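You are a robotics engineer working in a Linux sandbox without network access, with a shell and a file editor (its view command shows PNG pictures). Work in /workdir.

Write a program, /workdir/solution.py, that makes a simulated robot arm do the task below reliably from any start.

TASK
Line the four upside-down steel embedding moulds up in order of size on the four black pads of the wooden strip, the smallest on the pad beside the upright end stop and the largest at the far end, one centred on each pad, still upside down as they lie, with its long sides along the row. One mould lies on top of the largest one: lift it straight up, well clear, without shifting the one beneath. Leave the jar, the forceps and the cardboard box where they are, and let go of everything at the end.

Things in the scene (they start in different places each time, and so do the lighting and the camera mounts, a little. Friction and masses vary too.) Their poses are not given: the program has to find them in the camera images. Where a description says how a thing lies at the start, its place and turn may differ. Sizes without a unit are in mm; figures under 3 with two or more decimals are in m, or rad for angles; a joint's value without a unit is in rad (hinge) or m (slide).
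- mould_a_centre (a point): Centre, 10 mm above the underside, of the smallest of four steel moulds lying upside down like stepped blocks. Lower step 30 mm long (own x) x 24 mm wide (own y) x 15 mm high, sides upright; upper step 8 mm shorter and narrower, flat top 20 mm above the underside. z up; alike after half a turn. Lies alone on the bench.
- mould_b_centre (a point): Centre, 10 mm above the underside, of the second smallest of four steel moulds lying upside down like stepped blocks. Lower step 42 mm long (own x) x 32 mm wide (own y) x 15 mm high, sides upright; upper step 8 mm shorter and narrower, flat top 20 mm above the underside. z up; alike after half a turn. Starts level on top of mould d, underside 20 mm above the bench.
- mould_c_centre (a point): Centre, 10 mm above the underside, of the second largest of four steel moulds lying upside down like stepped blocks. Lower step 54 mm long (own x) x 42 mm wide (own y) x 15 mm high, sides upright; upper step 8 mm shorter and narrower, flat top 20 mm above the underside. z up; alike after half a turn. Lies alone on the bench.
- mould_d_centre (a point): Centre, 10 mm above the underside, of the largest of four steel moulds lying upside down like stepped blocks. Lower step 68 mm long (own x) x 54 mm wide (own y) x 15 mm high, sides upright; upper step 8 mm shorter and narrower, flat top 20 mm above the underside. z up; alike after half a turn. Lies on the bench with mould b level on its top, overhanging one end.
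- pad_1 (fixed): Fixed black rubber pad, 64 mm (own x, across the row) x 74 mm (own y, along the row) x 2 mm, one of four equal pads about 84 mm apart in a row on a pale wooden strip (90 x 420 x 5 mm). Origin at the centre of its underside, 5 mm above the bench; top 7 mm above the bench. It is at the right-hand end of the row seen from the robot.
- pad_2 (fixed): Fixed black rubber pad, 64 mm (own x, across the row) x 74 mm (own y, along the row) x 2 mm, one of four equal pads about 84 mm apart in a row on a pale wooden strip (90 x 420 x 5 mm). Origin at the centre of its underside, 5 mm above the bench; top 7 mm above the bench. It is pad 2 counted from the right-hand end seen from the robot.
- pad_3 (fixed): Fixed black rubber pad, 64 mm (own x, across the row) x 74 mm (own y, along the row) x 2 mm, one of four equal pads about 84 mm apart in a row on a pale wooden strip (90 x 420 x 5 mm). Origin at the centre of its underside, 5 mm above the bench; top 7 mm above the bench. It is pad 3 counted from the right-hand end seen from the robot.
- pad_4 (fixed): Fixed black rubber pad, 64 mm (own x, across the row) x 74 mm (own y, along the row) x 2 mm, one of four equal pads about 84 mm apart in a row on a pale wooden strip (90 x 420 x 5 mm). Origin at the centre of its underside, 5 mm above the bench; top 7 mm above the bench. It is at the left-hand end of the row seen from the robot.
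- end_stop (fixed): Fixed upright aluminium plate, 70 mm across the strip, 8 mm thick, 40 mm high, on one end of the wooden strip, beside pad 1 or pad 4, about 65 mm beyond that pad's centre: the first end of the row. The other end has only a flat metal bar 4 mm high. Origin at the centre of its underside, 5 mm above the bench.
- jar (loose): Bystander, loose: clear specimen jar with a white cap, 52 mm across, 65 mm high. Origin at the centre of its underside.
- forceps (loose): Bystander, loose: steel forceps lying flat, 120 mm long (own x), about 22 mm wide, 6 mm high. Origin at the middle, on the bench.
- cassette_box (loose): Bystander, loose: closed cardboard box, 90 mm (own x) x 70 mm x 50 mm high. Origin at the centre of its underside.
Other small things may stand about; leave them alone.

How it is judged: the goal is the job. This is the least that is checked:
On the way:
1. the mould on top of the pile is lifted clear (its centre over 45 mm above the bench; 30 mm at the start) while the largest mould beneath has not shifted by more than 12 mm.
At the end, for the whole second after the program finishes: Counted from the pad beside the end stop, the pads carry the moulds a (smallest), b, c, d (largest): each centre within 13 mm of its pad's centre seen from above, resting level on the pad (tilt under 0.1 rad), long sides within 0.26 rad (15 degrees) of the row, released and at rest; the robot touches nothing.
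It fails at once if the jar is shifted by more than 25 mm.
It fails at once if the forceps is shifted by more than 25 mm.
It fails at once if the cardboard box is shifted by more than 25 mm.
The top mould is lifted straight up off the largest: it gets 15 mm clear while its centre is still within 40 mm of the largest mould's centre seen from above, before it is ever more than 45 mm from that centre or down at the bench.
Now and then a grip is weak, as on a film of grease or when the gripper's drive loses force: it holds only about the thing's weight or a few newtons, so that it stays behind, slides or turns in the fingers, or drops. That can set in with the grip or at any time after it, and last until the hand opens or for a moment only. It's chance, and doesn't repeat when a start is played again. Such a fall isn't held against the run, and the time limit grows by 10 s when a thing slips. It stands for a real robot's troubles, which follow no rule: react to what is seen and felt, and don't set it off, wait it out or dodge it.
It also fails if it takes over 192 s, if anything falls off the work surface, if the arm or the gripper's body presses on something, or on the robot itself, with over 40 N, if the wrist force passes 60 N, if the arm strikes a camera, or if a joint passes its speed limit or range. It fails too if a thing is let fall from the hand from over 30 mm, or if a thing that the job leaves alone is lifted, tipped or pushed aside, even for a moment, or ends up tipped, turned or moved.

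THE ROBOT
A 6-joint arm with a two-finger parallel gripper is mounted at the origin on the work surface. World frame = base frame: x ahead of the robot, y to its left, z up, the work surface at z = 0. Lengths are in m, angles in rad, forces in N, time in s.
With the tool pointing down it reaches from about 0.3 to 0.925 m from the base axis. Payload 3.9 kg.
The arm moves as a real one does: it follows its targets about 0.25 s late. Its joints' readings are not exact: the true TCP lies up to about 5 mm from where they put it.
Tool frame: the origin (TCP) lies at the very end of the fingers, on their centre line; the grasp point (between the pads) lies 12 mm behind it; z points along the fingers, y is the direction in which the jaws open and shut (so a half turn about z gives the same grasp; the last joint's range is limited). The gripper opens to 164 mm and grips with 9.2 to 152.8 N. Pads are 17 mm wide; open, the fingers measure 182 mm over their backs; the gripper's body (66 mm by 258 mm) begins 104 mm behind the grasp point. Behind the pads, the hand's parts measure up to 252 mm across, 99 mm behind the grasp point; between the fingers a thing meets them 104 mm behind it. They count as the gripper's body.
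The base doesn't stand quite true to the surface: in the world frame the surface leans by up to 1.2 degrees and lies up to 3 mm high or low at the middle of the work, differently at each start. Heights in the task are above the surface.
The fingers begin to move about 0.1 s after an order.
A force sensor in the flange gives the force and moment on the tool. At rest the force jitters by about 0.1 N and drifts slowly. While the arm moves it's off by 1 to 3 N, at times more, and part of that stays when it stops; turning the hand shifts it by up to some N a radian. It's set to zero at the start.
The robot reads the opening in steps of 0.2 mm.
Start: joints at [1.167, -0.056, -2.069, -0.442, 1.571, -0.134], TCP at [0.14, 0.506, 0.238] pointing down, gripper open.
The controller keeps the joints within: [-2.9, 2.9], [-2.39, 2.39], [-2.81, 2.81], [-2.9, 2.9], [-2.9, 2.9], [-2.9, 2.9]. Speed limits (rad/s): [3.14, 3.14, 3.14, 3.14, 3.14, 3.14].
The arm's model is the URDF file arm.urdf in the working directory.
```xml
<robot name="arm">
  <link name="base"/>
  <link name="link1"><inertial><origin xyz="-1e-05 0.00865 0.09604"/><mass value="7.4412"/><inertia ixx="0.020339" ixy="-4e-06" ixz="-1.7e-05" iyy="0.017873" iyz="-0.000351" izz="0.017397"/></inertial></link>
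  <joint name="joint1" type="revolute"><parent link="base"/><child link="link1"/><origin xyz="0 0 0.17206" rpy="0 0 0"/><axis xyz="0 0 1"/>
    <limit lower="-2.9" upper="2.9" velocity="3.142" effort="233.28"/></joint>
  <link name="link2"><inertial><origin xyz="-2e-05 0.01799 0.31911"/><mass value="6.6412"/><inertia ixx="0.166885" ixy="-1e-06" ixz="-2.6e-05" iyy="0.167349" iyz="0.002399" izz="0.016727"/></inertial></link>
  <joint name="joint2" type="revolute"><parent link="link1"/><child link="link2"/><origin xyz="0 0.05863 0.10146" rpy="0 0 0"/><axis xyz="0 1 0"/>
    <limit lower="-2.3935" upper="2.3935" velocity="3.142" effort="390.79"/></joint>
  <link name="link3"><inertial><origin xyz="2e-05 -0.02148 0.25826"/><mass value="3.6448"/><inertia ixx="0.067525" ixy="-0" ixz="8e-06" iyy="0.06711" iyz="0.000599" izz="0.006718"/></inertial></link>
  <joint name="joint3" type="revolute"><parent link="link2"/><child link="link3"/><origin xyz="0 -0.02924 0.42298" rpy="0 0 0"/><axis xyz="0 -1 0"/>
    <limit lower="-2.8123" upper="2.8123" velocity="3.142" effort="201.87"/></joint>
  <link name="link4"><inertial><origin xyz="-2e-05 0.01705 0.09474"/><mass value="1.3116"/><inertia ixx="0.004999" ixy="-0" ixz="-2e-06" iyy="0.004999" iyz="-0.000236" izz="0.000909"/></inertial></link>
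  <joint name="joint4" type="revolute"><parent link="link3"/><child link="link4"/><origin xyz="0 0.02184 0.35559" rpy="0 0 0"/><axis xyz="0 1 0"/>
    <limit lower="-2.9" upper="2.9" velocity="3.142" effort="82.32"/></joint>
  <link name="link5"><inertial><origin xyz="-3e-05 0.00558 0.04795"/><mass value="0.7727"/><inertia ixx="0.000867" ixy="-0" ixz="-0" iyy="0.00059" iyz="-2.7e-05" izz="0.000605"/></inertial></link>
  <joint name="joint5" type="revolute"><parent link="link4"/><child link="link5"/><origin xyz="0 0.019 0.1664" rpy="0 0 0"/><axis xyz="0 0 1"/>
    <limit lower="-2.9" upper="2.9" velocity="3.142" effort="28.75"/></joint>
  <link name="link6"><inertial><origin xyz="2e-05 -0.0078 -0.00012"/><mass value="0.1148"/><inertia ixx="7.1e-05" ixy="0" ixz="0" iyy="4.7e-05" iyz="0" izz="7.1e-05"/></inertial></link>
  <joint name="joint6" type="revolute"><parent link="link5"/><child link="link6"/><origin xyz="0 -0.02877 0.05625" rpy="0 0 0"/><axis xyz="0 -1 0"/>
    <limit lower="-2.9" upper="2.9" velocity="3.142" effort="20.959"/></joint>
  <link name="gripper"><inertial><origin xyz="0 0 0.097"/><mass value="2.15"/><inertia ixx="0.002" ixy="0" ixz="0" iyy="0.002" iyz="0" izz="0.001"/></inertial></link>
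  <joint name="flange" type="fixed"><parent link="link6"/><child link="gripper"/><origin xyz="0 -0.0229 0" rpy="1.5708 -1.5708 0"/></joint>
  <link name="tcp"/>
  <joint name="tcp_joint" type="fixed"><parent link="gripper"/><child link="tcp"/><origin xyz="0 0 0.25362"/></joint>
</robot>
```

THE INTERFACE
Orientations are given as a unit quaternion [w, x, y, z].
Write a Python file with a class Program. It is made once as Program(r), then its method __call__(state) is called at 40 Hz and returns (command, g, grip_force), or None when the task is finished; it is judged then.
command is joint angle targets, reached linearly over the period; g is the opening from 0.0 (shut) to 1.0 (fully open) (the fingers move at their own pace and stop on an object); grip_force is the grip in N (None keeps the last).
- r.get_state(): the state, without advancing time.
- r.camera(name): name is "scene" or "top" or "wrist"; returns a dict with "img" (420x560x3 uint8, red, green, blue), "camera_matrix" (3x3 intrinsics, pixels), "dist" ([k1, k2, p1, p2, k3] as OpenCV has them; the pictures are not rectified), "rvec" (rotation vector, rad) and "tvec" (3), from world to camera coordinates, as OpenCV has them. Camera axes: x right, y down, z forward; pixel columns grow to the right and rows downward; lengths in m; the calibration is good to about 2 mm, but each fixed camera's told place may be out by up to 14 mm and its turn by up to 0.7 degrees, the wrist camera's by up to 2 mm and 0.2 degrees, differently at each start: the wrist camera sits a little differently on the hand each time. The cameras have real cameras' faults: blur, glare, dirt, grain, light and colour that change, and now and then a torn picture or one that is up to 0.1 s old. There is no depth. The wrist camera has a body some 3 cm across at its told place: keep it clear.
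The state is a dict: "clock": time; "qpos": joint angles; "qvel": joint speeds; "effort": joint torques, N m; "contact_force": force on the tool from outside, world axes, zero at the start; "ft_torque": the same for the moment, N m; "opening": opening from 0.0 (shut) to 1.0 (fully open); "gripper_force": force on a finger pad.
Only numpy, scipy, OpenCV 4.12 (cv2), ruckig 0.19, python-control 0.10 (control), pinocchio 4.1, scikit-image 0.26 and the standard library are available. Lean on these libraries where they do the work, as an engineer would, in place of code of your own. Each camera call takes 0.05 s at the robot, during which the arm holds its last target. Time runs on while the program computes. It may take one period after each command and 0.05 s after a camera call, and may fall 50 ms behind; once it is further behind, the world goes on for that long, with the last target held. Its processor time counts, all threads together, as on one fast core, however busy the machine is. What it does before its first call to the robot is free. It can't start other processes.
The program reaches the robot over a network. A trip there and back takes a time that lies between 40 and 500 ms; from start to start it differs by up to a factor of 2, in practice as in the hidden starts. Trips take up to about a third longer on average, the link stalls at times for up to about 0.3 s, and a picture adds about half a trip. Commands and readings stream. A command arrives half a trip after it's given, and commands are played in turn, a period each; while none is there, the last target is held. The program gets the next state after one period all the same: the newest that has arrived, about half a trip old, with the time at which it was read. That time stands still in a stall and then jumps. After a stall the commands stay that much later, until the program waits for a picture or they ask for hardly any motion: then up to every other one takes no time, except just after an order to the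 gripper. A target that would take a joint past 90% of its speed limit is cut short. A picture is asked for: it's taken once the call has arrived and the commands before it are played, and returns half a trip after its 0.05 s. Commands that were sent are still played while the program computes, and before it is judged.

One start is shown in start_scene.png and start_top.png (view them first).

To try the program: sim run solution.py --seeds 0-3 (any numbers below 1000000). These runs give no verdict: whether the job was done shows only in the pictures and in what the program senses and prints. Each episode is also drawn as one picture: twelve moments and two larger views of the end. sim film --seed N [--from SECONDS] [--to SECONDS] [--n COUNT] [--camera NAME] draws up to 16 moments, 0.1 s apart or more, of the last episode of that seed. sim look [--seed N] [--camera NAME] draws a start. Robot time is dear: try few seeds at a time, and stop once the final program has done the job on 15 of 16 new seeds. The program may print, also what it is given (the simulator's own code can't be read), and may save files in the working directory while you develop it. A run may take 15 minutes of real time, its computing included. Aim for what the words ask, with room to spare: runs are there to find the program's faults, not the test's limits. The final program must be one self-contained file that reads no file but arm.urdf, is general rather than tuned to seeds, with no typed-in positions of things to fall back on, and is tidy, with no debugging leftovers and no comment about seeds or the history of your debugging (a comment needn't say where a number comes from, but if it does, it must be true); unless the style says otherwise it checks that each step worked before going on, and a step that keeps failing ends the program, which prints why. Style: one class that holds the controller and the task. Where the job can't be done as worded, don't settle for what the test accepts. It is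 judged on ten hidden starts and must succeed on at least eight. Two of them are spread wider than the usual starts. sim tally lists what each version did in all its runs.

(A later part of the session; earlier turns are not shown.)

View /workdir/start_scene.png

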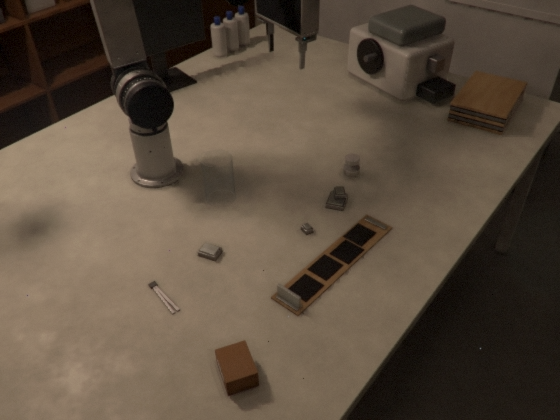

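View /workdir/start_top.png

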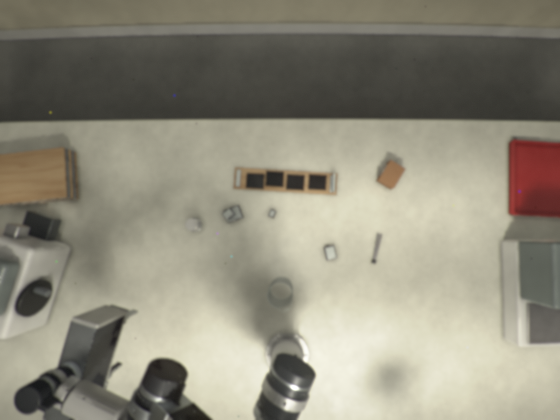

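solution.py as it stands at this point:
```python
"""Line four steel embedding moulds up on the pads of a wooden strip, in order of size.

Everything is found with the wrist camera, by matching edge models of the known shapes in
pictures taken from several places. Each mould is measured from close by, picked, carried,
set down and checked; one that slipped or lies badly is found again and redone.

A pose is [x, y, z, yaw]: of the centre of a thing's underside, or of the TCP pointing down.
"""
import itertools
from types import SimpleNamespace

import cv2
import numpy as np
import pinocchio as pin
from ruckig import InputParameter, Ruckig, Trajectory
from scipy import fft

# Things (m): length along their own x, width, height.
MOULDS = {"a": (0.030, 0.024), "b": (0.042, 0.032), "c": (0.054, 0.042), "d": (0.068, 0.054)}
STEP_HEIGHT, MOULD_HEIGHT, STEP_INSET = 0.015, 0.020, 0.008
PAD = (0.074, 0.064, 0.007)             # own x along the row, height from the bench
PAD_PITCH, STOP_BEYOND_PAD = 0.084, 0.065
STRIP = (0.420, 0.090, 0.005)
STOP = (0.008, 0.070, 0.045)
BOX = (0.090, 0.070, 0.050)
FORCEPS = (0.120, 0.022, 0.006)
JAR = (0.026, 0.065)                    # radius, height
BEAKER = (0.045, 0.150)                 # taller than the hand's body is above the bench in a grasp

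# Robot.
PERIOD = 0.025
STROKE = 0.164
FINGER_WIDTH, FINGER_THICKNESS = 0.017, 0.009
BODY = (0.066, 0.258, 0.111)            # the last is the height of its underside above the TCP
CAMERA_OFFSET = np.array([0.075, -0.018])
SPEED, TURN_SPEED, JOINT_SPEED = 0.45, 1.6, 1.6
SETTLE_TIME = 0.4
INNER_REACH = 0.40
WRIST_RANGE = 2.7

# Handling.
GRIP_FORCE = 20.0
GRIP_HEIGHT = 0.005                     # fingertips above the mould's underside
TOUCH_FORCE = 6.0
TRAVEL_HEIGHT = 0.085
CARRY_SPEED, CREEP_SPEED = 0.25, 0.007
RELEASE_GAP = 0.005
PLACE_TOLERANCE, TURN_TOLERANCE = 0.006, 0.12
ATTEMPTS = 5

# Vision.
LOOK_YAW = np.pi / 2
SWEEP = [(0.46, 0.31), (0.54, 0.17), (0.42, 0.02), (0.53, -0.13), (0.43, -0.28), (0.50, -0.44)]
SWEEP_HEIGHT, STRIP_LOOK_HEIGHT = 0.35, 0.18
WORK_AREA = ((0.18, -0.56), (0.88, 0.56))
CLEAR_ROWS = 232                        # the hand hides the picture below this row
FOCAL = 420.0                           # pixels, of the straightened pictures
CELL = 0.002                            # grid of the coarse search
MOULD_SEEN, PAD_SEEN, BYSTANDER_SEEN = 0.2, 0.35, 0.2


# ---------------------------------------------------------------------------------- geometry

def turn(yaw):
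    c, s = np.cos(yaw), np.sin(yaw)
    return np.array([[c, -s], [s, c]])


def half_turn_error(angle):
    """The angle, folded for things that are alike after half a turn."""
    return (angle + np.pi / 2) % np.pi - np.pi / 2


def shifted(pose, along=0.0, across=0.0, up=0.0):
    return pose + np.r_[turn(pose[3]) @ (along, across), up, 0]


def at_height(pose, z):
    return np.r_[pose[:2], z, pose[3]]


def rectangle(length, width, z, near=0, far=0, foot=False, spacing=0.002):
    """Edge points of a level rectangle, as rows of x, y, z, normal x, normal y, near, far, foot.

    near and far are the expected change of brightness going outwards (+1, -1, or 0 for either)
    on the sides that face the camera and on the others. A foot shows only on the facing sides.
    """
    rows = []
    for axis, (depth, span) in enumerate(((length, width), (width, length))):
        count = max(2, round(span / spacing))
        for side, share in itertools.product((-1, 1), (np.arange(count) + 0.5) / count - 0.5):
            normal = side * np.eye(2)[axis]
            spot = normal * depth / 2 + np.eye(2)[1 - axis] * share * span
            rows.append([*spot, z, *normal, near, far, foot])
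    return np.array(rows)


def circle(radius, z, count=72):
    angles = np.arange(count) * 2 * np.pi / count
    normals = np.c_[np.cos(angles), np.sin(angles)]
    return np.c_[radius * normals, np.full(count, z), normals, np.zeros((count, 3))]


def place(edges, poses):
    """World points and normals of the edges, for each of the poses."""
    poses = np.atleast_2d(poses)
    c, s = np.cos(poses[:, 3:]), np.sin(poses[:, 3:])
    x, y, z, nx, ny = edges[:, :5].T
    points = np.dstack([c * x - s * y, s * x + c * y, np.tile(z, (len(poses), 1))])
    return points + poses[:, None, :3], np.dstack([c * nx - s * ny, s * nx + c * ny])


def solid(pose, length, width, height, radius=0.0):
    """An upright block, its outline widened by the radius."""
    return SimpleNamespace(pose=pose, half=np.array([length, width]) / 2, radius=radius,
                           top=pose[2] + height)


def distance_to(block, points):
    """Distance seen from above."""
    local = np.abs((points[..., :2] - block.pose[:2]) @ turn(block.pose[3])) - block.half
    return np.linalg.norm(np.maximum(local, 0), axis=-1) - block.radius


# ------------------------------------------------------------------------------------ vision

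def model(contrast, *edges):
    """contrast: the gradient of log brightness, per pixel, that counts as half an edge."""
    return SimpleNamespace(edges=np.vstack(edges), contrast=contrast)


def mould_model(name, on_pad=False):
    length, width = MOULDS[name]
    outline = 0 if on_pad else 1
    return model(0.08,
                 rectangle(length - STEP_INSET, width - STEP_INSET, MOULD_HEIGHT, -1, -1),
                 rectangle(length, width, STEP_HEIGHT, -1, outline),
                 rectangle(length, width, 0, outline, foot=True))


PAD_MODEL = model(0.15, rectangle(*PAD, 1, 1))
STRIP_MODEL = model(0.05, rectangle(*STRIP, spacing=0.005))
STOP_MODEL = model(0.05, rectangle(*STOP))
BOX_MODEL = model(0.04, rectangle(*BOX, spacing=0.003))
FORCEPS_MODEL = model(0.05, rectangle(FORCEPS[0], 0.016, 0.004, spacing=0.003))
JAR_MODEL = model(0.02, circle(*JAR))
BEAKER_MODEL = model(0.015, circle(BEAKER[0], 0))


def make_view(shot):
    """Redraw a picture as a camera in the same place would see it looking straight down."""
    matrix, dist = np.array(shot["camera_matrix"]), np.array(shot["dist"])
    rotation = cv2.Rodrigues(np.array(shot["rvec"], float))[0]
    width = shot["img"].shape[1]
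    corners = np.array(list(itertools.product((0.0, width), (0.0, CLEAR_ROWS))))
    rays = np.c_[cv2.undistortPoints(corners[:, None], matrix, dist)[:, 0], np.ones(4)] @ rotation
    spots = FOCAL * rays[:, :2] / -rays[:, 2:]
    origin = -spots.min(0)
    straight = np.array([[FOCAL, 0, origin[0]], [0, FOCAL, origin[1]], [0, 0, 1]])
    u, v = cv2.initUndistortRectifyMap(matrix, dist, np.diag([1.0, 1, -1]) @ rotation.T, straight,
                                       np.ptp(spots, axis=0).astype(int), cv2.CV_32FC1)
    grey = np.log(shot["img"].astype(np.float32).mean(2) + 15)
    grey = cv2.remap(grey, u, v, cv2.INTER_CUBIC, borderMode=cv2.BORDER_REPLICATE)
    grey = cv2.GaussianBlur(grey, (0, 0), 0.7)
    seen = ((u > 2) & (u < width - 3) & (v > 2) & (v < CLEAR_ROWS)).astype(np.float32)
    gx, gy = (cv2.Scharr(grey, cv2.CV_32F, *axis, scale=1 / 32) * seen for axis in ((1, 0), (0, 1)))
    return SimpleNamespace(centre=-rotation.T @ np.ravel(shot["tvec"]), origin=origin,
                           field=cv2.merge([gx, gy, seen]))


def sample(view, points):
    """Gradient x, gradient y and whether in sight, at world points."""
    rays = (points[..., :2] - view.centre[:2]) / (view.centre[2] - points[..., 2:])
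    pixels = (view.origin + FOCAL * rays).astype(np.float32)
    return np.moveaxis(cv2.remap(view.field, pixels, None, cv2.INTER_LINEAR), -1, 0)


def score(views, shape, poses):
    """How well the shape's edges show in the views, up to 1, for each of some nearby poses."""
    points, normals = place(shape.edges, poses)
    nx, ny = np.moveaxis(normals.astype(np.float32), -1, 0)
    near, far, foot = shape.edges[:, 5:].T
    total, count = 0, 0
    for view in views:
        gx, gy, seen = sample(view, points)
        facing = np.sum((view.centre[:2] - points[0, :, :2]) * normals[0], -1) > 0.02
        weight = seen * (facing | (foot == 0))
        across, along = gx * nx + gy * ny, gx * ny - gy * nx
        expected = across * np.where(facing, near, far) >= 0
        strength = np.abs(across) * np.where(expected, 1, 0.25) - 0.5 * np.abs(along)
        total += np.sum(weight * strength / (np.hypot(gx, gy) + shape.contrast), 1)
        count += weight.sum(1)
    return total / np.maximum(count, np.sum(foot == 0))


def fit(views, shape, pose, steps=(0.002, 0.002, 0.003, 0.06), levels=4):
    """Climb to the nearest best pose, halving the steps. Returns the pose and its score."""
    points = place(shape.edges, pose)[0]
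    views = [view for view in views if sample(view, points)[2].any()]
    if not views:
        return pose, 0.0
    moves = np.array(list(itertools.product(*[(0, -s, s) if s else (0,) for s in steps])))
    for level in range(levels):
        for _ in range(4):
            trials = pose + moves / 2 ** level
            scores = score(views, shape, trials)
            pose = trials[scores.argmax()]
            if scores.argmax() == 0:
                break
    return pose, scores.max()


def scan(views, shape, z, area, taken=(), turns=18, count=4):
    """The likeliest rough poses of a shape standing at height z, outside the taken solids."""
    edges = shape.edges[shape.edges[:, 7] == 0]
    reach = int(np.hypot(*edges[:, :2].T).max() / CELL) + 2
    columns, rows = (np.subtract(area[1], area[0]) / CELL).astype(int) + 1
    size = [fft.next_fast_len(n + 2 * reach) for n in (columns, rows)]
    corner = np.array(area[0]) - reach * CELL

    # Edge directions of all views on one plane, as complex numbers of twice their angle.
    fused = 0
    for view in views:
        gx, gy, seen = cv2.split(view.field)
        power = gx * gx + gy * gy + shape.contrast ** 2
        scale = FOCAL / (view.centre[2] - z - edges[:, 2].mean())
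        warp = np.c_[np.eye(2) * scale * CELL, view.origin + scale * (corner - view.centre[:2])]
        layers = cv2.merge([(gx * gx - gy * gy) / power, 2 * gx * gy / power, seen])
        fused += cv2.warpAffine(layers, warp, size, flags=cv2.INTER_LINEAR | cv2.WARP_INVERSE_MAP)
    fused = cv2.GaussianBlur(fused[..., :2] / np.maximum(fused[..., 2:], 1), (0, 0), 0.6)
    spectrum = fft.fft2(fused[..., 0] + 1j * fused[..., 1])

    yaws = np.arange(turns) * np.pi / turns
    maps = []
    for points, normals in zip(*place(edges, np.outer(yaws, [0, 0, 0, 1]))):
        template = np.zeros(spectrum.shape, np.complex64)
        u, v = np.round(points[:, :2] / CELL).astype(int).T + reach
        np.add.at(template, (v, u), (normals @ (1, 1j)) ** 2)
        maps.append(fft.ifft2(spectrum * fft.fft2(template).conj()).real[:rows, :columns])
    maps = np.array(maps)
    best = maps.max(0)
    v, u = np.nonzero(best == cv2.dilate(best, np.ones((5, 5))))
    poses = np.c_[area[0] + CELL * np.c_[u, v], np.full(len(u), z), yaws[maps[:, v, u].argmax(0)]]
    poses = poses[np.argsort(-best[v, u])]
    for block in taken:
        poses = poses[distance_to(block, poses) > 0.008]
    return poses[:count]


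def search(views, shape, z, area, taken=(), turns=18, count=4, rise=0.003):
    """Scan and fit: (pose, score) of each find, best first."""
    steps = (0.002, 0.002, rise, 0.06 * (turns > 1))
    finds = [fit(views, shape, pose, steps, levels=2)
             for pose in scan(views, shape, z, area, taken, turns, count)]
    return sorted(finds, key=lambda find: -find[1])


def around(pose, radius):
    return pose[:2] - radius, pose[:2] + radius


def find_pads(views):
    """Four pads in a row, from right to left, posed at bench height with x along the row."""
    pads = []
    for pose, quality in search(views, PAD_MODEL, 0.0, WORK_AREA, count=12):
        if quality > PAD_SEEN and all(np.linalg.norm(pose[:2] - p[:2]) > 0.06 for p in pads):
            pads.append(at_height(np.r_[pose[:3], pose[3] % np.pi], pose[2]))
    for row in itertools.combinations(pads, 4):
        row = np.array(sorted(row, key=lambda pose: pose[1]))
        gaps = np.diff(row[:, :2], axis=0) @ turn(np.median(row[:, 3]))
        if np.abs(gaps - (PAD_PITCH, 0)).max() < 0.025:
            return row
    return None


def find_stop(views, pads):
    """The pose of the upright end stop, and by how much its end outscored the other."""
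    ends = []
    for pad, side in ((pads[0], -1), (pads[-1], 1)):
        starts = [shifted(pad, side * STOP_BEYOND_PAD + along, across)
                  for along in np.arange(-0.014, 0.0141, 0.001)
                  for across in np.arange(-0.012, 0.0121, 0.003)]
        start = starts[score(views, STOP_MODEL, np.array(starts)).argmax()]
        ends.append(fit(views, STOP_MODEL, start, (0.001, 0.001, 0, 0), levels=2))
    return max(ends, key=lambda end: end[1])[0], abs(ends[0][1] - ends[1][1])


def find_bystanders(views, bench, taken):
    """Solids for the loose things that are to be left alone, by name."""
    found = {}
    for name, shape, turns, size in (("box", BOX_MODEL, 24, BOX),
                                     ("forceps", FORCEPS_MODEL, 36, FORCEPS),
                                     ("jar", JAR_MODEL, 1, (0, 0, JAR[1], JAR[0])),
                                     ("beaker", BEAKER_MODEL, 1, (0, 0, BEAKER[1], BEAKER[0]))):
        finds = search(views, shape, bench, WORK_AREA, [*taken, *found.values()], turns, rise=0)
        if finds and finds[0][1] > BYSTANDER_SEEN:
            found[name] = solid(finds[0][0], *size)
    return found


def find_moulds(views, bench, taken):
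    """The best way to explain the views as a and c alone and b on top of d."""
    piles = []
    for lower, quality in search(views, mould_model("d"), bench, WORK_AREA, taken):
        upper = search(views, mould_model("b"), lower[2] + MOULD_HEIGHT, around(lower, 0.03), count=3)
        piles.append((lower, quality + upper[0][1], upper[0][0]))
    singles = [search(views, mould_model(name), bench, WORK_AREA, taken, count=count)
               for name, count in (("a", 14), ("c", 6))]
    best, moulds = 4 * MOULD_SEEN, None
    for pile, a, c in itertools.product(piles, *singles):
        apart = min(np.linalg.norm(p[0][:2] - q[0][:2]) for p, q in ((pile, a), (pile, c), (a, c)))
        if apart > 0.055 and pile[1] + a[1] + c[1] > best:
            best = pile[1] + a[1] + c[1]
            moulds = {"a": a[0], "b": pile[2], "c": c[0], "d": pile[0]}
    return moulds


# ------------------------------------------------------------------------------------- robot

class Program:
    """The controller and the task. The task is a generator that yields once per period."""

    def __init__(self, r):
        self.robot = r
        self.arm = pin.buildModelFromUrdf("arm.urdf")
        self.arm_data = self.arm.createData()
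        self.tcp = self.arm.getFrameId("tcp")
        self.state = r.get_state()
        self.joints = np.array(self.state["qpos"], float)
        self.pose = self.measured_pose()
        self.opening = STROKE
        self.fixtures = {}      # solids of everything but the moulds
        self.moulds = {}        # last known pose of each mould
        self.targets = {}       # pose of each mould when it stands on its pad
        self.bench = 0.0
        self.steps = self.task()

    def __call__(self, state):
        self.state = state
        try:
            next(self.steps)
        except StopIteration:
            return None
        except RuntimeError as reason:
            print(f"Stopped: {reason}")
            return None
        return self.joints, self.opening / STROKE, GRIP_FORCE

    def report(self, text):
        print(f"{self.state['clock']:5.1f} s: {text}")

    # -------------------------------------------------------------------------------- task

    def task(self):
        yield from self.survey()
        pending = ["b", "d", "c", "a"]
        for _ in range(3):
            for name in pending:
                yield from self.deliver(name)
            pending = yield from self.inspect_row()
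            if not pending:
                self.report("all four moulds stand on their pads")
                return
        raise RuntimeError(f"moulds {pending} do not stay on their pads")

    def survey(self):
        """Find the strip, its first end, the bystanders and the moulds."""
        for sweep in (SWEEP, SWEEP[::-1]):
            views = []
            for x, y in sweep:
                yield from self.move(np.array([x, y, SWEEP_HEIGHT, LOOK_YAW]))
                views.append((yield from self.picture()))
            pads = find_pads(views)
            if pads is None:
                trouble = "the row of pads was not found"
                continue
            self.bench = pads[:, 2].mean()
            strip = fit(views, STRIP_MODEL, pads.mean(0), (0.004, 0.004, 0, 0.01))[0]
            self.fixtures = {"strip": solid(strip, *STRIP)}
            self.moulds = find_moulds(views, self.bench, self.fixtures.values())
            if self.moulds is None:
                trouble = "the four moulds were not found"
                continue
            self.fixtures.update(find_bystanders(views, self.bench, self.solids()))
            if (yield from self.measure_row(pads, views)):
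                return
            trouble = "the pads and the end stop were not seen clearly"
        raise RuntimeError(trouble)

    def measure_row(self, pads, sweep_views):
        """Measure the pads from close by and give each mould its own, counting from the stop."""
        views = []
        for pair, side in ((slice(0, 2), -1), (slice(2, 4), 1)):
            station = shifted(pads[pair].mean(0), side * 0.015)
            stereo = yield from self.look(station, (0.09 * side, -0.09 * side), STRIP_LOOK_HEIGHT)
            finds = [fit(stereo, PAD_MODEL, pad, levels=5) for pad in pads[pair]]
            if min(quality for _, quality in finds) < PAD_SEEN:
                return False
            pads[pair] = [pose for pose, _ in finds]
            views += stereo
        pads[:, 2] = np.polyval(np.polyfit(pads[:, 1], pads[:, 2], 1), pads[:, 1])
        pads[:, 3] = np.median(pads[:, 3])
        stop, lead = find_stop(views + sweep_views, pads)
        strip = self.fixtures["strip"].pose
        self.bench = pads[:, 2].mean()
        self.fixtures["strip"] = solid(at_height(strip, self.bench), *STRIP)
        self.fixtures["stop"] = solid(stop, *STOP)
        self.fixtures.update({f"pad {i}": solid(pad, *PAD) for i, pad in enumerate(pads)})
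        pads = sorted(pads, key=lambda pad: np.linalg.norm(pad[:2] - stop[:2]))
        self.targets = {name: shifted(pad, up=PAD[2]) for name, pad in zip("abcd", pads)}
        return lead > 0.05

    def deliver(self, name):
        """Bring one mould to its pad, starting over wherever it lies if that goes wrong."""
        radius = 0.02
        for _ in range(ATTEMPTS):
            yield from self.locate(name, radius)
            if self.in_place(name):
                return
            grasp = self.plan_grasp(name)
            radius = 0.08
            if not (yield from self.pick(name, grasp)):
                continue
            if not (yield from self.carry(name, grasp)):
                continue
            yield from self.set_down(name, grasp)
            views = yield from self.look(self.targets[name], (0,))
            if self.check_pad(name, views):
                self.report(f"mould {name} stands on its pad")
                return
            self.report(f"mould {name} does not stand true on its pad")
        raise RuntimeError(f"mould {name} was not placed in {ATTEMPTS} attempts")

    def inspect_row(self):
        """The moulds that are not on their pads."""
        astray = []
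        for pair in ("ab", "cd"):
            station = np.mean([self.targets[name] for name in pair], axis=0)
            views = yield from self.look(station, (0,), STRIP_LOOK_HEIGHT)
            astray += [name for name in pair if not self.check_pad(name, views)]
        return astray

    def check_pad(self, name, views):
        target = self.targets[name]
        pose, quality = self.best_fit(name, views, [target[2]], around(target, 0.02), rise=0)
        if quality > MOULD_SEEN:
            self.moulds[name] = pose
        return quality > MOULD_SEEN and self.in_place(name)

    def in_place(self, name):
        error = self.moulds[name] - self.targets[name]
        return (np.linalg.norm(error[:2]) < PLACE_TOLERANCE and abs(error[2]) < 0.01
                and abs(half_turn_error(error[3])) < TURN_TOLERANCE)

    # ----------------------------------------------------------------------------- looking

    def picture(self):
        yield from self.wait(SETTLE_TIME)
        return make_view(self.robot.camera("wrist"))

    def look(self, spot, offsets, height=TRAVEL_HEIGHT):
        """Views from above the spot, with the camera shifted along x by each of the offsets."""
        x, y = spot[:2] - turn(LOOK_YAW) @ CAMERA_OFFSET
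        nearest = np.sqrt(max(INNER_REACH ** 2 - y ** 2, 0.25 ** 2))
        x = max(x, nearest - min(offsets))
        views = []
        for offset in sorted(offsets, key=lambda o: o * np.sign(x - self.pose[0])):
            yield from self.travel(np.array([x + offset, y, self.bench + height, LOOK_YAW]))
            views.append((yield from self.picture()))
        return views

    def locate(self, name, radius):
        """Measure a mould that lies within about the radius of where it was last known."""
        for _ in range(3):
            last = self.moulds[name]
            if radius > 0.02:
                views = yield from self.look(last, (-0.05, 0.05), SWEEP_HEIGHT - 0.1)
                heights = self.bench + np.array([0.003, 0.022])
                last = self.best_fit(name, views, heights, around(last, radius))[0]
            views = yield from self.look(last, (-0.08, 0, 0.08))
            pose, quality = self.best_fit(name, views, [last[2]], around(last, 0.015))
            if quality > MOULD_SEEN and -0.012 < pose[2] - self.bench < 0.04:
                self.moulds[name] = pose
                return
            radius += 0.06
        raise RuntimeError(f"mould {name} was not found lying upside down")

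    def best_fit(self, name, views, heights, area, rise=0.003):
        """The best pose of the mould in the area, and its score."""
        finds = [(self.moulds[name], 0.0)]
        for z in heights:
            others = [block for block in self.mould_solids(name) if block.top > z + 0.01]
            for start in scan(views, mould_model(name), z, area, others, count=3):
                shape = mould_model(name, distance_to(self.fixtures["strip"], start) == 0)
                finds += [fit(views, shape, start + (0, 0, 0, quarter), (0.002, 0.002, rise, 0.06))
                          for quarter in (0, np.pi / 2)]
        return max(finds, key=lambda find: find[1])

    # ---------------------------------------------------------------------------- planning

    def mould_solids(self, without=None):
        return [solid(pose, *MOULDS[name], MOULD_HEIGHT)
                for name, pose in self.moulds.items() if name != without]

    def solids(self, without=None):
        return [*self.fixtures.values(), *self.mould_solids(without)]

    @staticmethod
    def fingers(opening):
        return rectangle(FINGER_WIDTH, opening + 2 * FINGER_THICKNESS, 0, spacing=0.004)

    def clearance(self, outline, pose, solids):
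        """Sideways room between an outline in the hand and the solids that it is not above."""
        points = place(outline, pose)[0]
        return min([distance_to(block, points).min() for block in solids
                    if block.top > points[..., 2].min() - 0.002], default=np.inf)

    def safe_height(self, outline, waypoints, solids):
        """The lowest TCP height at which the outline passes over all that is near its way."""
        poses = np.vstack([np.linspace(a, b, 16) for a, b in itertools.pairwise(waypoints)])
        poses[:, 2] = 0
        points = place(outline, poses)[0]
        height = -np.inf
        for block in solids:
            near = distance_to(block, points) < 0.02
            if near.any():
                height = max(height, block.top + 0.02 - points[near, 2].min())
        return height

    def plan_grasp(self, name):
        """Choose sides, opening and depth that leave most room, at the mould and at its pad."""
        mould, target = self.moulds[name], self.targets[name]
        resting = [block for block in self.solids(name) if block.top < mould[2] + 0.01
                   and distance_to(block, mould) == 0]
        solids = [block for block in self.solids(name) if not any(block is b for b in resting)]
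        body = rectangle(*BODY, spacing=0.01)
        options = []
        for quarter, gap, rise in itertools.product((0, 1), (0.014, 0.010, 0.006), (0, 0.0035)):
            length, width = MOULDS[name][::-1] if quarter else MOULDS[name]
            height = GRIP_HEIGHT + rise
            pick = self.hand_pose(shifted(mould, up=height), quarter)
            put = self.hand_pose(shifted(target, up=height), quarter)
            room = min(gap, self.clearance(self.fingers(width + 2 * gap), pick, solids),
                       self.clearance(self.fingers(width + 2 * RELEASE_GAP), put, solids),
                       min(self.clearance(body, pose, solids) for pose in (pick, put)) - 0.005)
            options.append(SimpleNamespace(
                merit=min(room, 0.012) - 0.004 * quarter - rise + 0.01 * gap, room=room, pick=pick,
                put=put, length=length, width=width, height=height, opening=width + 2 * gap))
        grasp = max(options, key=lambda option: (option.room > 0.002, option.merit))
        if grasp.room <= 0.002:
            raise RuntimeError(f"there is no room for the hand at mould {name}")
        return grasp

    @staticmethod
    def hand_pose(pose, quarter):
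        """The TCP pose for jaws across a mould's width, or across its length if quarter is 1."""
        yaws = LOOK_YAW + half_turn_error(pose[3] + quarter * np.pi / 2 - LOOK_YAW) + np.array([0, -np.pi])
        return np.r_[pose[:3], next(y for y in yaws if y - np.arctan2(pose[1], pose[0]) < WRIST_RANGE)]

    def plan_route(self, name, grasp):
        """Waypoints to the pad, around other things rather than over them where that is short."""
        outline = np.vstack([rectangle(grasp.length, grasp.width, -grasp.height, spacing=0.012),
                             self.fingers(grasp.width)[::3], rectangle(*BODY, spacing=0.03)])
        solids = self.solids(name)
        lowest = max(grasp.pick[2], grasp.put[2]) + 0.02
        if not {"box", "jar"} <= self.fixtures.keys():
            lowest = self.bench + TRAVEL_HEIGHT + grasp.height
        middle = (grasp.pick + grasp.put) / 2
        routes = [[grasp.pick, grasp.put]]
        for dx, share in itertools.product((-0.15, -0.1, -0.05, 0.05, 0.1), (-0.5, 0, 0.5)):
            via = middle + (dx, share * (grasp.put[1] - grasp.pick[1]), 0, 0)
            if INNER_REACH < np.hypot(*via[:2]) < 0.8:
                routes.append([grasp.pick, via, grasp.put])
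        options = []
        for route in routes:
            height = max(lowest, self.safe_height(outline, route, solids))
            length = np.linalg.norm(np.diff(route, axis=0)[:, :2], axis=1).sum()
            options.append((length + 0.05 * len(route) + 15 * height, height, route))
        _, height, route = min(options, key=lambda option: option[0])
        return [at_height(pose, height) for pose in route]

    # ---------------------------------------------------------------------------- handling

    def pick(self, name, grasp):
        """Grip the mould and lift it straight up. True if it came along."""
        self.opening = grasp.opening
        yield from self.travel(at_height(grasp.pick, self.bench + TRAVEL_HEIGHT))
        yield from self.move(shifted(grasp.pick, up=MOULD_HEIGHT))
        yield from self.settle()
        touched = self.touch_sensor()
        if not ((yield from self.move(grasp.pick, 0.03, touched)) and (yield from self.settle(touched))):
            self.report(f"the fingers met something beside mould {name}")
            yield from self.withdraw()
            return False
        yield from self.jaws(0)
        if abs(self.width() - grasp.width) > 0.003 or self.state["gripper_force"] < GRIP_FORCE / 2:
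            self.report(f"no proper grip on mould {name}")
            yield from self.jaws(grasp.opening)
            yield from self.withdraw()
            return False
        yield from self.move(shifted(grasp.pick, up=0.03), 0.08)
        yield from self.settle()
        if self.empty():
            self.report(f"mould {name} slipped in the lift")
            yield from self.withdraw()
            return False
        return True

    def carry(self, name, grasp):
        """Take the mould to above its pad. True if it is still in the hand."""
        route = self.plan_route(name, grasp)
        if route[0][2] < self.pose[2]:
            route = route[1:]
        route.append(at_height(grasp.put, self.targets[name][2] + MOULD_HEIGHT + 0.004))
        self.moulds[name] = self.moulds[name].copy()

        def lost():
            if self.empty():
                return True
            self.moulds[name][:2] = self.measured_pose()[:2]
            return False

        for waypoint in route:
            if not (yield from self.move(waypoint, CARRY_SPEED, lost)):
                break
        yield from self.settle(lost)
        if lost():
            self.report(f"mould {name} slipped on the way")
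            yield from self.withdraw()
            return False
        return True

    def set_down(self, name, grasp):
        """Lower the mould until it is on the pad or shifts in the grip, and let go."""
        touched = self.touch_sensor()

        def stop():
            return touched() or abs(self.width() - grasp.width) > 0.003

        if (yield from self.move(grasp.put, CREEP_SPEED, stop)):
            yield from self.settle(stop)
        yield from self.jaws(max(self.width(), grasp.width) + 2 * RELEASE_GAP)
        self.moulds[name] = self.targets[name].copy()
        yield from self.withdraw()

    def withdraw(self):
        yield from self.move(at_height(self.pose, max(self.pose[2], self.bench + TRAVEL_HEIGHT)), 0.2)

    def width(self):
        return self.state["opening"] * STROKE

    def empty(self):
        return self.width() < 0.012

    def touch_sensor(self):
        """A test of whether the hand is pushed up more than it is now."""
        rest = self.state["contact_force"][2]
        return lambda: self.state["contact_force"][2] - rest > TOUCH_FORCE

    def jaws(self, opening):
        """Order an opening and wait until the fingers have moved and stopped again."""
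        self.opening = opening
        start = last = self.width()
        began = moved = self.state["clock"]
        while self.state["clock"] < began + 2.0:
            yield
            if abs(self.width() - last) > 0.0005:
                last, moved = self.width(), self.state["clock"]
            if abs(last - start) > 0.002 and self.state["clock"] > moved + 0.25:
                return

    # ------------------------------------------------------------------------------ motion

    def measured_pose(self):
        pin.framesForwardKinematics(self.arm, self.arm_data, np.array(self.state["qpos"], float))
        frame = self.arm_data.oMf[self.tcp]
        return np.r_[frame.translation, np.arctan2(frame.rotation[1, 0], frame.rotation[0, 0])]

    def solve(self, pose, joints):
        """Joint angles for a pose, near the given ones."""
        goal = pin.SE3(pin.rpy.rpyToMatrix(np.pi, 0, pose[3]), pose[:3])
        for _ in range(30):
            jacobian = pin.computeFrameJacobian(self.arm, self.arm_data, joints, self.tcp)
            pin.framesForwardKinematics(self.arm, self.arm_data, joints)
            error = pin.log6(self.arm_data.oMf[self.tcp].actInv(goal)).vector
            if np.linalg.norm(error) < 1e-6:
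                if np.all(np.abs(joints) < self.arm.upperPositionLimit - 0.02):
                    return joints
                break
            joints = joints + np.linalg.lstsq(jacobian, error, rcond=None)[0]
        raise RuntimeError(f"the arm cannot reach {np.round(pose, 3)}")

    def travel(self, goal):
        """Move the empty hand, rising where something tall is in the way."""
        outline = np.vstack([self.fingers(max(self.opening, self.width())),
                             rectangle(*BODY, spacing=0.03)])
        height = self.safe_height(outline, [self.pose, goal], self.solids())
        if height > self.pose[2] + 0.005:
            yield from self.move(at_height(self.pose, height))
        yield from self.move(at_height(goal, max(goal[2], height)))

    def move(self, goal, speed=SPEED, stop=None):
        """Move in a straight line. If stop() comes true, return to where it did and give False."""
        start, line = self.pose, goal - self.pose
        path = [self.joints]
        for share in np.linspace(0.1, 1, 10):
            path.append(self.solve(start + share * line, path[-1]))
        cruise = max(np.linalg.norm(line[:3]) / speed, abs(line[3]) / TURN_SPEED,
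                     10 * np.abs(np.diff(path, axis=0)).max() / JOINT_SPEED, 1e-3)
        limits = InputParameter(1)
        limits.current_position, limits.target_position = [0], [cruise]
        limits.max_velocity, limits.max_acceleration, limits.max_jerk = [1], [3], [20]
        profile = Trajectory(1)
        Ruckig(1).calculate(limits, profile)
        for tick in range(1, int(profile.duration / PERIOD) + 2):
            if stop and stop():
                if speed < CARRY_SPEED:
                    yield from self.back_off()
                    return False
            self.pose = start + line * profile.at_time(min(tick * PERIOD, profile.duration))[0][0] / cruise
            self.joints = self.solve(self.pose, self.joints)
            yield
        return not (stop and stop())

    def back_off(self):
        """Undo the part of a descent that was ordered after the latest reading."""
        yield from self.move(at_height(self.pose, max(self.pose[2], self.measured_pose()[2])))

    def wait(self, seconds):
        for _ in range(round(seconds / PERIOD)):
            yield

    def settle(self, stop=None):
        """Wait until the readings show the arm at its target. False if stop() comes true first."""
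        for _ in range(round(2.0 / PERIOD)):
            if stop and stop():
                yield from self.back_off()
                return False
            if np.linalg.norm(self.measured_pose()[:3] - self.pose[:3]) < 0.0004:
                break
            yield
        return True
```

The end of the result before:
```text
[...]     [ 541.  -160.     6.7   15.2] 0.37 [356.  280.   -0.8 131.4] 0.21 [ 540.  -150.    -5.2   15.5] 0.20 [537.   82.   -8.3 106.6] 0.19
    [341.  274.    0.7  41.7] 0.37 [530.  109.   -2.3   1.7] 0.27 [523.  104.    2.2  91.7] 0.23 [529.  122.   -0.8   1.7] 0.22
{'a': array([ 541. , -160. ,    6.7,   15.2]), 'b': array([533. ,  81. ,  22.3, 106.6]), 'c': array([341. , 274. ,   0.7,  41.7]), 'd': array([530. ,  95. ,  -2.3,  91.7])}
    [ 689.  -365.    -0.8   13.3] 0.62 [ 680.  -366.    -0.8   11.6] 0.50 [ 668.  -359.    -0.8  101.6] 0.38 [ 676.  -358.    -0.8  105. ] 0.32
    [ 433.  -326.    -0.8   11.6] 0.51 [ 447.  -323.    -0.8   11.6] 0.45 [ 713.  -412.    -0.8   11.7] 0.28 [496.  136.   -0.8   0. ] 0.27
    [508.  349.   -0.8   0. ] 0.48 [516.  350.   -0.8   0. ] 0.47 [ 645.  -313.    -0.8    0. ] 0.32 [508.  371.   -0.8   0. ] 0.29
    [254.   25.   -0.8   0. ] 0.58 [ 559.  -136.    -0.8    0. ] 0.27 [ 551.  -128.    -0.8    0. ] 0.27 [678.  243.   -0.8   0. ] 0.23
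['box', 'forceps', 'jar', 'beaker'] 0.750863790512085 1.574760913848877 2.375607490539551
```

```bash
cd /workdir; python - <<'E'
s=open('solution.py').read()
def rep(a,b):
    global s
    assert s.count(a)==1,a
    s=s.replace(a,b)
rep("""    for block in taken:
        poses = poses[distance_to(block, poses) > 0.008]""","""    for block in taken:
        poses = poses[distance_to(block, poses) > 0.8 * np.hypot(*edges[:, :2].T).min()]""")
rep("0.2, 0.35, 0.2\n","0.2, 0.35, 0.33\n")
rep("""            pads.append(at_height(np.r_[pose[:3], pose[3] % np.pi], pose[2]))""","""            pads.append(np.r_[pose[:3], pose[3] % np.pi])""")
rep("""            found[name] = solid(finds[0][0], *size)
""","""            found[name] = solid(finds[0][0], *size)
            found[name].radius += 0.005
""")
a=s.index("        self.moulds[name] = self.moulds[name].copy()"); b=s.index('            self.report(f"mould {name} slipped on the way")')
s=s[:a]+"""        self.carried = name
        for waypoint in route:
            if not self.empty():
                yield from self.move(waypoint, CARRY_SPEED)
        yield from self.settle()
        self.carried = None
        if self.empty():
"""+s[b:]
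rep("""        self.state = state
        try:""","""        self.state = state
        if self.carried and not self.empty():
            self.moulds[self.carried] = self.measured_pose()
        try:""")
rep("""        self.bench = 0.0
""","""        self.carried = None     # name of the mould on its way
        self.bench = 0.0
""")
rep("""                if speed < CARRY_SPEED:
                    yield from self.back_off()
                    return False""","""                yield from self.back_off()
                return False""")
rep("""        return not (stop and stop())
""","""        return True
""")
rep("""            last = self.moulds[name]
""","""            last = self.moulds[name]
""")
open('solution.py','w').write(s)
E
cat > dev/hook.py <<'E'

import pickle, glob, time
np.set_printoptions(precision=1,suppress=True,linewidth=170)
S=np.array([1e3,1e3,1e3,57.3])
Base=Program
class Program(Base):
    def __init__(s,r):
        s.pics=[];s.log=[];s.fits=[];s.first={}
        class R:
            def get_state(_): return r.get_state()
            def camera(_,n):
                c=r.camera(n);c['t']=s.state['clock'];s.pics.append(c);return c
        super().__init__(R())
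    def __call__(s,st):
        o=super().__call__(st); s.log.append((st,s.pose.copy(),s.opening))
        if o is None:
            f='data/r_%03d.pkl'%len(glob.glob('data/r_*'));pickle.dump((s.pics,s.log,s.fits,s.targets),open(f,'wb'));print(f)
        return o
    def best_fit(s,name,views,heights,area,rise=0.003):
        p,q=super().best_fit(name,views,heights,area,rise); n=len(s.pics)
        s.fits.append((name,list(range(n-len(views),n)),p,q,heights,area,rise)); s.first.setdefault(name,p)
        s.report('fit %s %s %.2f %s'%(name,p*S,q,(p-s.targets[name])*S if rise==0 else '')); return p,q
    def survey(s):
        yield from super().survey()
        s.report('survey %s %s'%({n:p*S for n,p in s.targets.items()},[k for k in s.fixtures if k[:3]!='pad']))
    def plan_grasp(s,n):
        g=super().plan_grasp(n); s.report('grasp w %.0f open %.0f h %.1f room %.1f'%(g.width*1e3,g.opening*1e3,g.height*1e3,g.room*1e3)); return g
    def plan_route(s,n,g):
        r=super().plan_route(n,g); s.report('held %.1f F %.1f route %d z %.0f'%(s.width()*1e3,s.state['gripper_force'],len(r),r[0][2]*1e3)); return r
E
cat > dev/touch.py <<'E'
    def task(s):
        yield from super().task()
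        s.opening=0
        for n in 'acd':
            p=s.first[n].copy();p[3]=LOOK_YAW
            yield from s.travel(at_height(p,.085)); yield from s.move(shifted(p,up=.008)); yield from s.settle(); yield from s.wait(.3)
            f0=s.state['contact_force'][2]; tr=[]
            def stop():
                tr.append(((s.measured_pose()[2]-p[2])*1e3,s.state['contact_force'][2]-f0,(s.pose[2]-p[2])*1e3)); return tr[-1][1]>4
            yield from s.move(shifted(p,up=-.008),.002,stop)
            print('touch',n,np.array(tr[-12::3]).round(2).tolist())
            for _ in range(30): stop(); yield
            print('   ',np.array(tr[-30::4]).round(2).tolist())
            yield from s.withdraw()
E
cat solution.py dev/hook.py dev/touch.py > dev/run.py; sim run dev/run.py --seeds 8
```

```text
seed 8: ran (150.92 s, 3.5 s of it while the program computed)
  peaks (forces smoothed over 0.04 s; joint_speed as a share of its limit): {'wrist_N': 51.32, 'joint_speed': 0.49}
  printed:
     22.6 s: survey {'a': array([ 659.1, -122.9,    0.2,   95.4]), 'b': array([639.1, -39. ,   0.2,  95.4]), 'c': array([633. ,  40.9,   0.2,  95.4]), 'd': array([626.1, 128.2,   0.2,  95.4])} ['strip', 'box', 'forceps', 'jar', 'beaker', 'stop']
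     28.0 s: fit b [485.2  34.7  15.1  58.7] 0.32 
     28.0 s: grasp w 32 open 60 h 5.0 room 14.0
     35.8 s: held 31.7 F 20.0 route 2 z 40
     45.3 s: fit b [638.4 -39.    0.2  95.7] 0.64 [-0.8  0.   0.   0.3]
     45.3 s: mould b stands on its pad
     50.6 s: fit d [470.5  20.2  -3.4  57.9] 0.35 
     50.6 s: grasp w 54 open 82 h 5.0 room 14.0
     58.8 s: held 53.7 F 20.0 route 2 z 25
     67.7 s: fit d [625.9 126.2   0.2  95.6] 0.54 [-0.2 -2.   0.   0.2]
     67.7 s: mould d stands on its pad
     73.6 s: fit c [ 396.8 -232.    -1.9   50.4] 0.35 
     73.6 s: grasp w 42 open 70 h 5.0 room 14.0
     81.7 s: held 41.7 F 20.0 route 3 z 25
     91.9 s: fit c [632.8  41.6   0.2  94.9] 0.64 [-0.2  0.8  0.  -0.5]
     91.9 s: mould c stands on its pad
     97.4 s: fit a [488.  127.2  -4.5 175.2] 0.33 
     97.4 s: grasp w 24 open 52 h 5.0 room 14.0
    106.0 s: held 23.8 F 20.0 route 3 z 25
    116.4 s: fit a [ 658.4 -121.6    0.2   95.7] 0.62 [-0.8  1.2  0.   0.3]
    116.4 s: mould a stands on its pad
    118.2 s: fit a [ 658.6 -122.1    0.2   95.6] 0.66 [-0.5  0.7  0.   0.2]
    118.2 s: fit b [638.1 -38.8   0.2  95.7] 0.68 [-1.   0.3  0.   0.3]
    120.2 s: fit c [632.8  41.1   0.2  95.3] 0.66 [-0.2  0.3  0.  -0.1]
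    120.2 s: fit d [625.4 128.5   0.2  95.7] 0.63 [-0.8  0.3  0.   0.3]
    120.2 s: all four moulds stand on their pads
    touch a [[2.5, -0.43, 0.88], [2.33, -0.69, 0.73], [2.22, -0.39, 0.58], [2.07, -0.62, 0.43]]
        [[1.9, 16.39, 1.97], [1.86, 23.02, 1.97], [1.83, 29.07, 1.97], [1.8, 34.81, 1.97], [1.78, 41.44, 1.97], [1.77, 43.31, 1.97], [1.8, 36.4, 1.97], [1.84, 27.73, 1.97]]
    touch c [[1.32, -0.3, -0.12], [1.29, -0.07, -0.27], [1.15, -0.46, -0.42], [0.85, -0.14, -0.57]]
        [[0.75, 16.74, 0.81], [0.7, 22.76, 0.81], [0.68, 28.61, 0.81], [0.65, 36.15, 0.81], [0.63, 43.98, 0.81], [0.66, 35.96, 0.81], [0.72, 21.63, 0.81], [0.77, 12.95, 0.81]]
    touch d [[1.87, 0.02, 0.28], [1.67, 0.14, 0.13], [1.55, 0.1, -0.02], [1.4, 0.54, -0.17]]
        [[1.21, 18.07, 1.27], [1.18, 24.17, 1.27], [1.14, 32.56, 1.27], [1.13, 36.66, 1.27], [1.11, 41.37, 1.27], [1.09, 45.02, 1.27], [1.14, 34.14, 1.27], [1.14, 34.14, 1.27]]
    data/r_000.pkl
seed 8 drawn, picture: /workdir/pics/film_9_8.png
1 run
```

View /workdir/pics/film_9_8.png

```bash
cd /workdir; cat > dev/plot.py <<'E'
import pickle,sys,numpy as np,cv2,pinocchio as pin
pics,log,fits,T=pickle.load(open(sys.argv[1],'rb'))
t0,t1=(float(sys.argv[2]),float(sys.argv[3])) if len(sys.argv)>2 else (0,log[-1][0]['clock'])
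m=pin.buildModelFromUrdf('arm.urdf');d=m.createData();f=m.getFrameId('tcp')
R=[]
for st,p,o in log:
    pin.framesForwardKinematics(m,d,st['qpos']);R.append([st['clock'],d.oMf[f].translation[2]*1e3,p[2]*1e3,st['opening']*164,o*1e3,st['gripper_force'],*st['contact_force']])
R=np.array(R);R=R[(R[:,0]>=t0)&(R[:,0]<=t1)]
W=1700;im=np.full((900,W,3),255,np.uint8)
for k,(cols,lo,hi) in enumerate([((1,2),-5,100),((3,4,5),-2,90),((6,7,8),-15,30)]):
    for g in range(int(np.ceil(lo/10))*10,hi,10):
        y=int(300*k+295-(g-lo)/(hi-lo)*290);cv2.line(im,(0,y),(W,y),(225,)*3);cv2.putText(im,str(g),(0,y),0,.4,(0,0,0))
    for c,col in zip(cols,[(255,0,0),(0,160,0),(0,0,255)]):
        cv2.polylines(im,[np.c_[(R[:,0]-t0)/(t1-t0)*W,300*k+295-(np.clip(R[:,c],lo,hi)-lo)/(hi-lo)*290].astype(np.int32)],False,col)
for t in np.arange(np.ceil(t0),t1,max(1,int((t1-t0)/25))): cv2.putText(im,'|%d'%t,(int((t-t0)/(t1-t0)*W),895),0,.4,(0,0,0))
cv2.imwrite('pics/p.png',im)
E
python dev/plot.py data/r_000.pkl 25 120
```

View /workdir/pics/p.png

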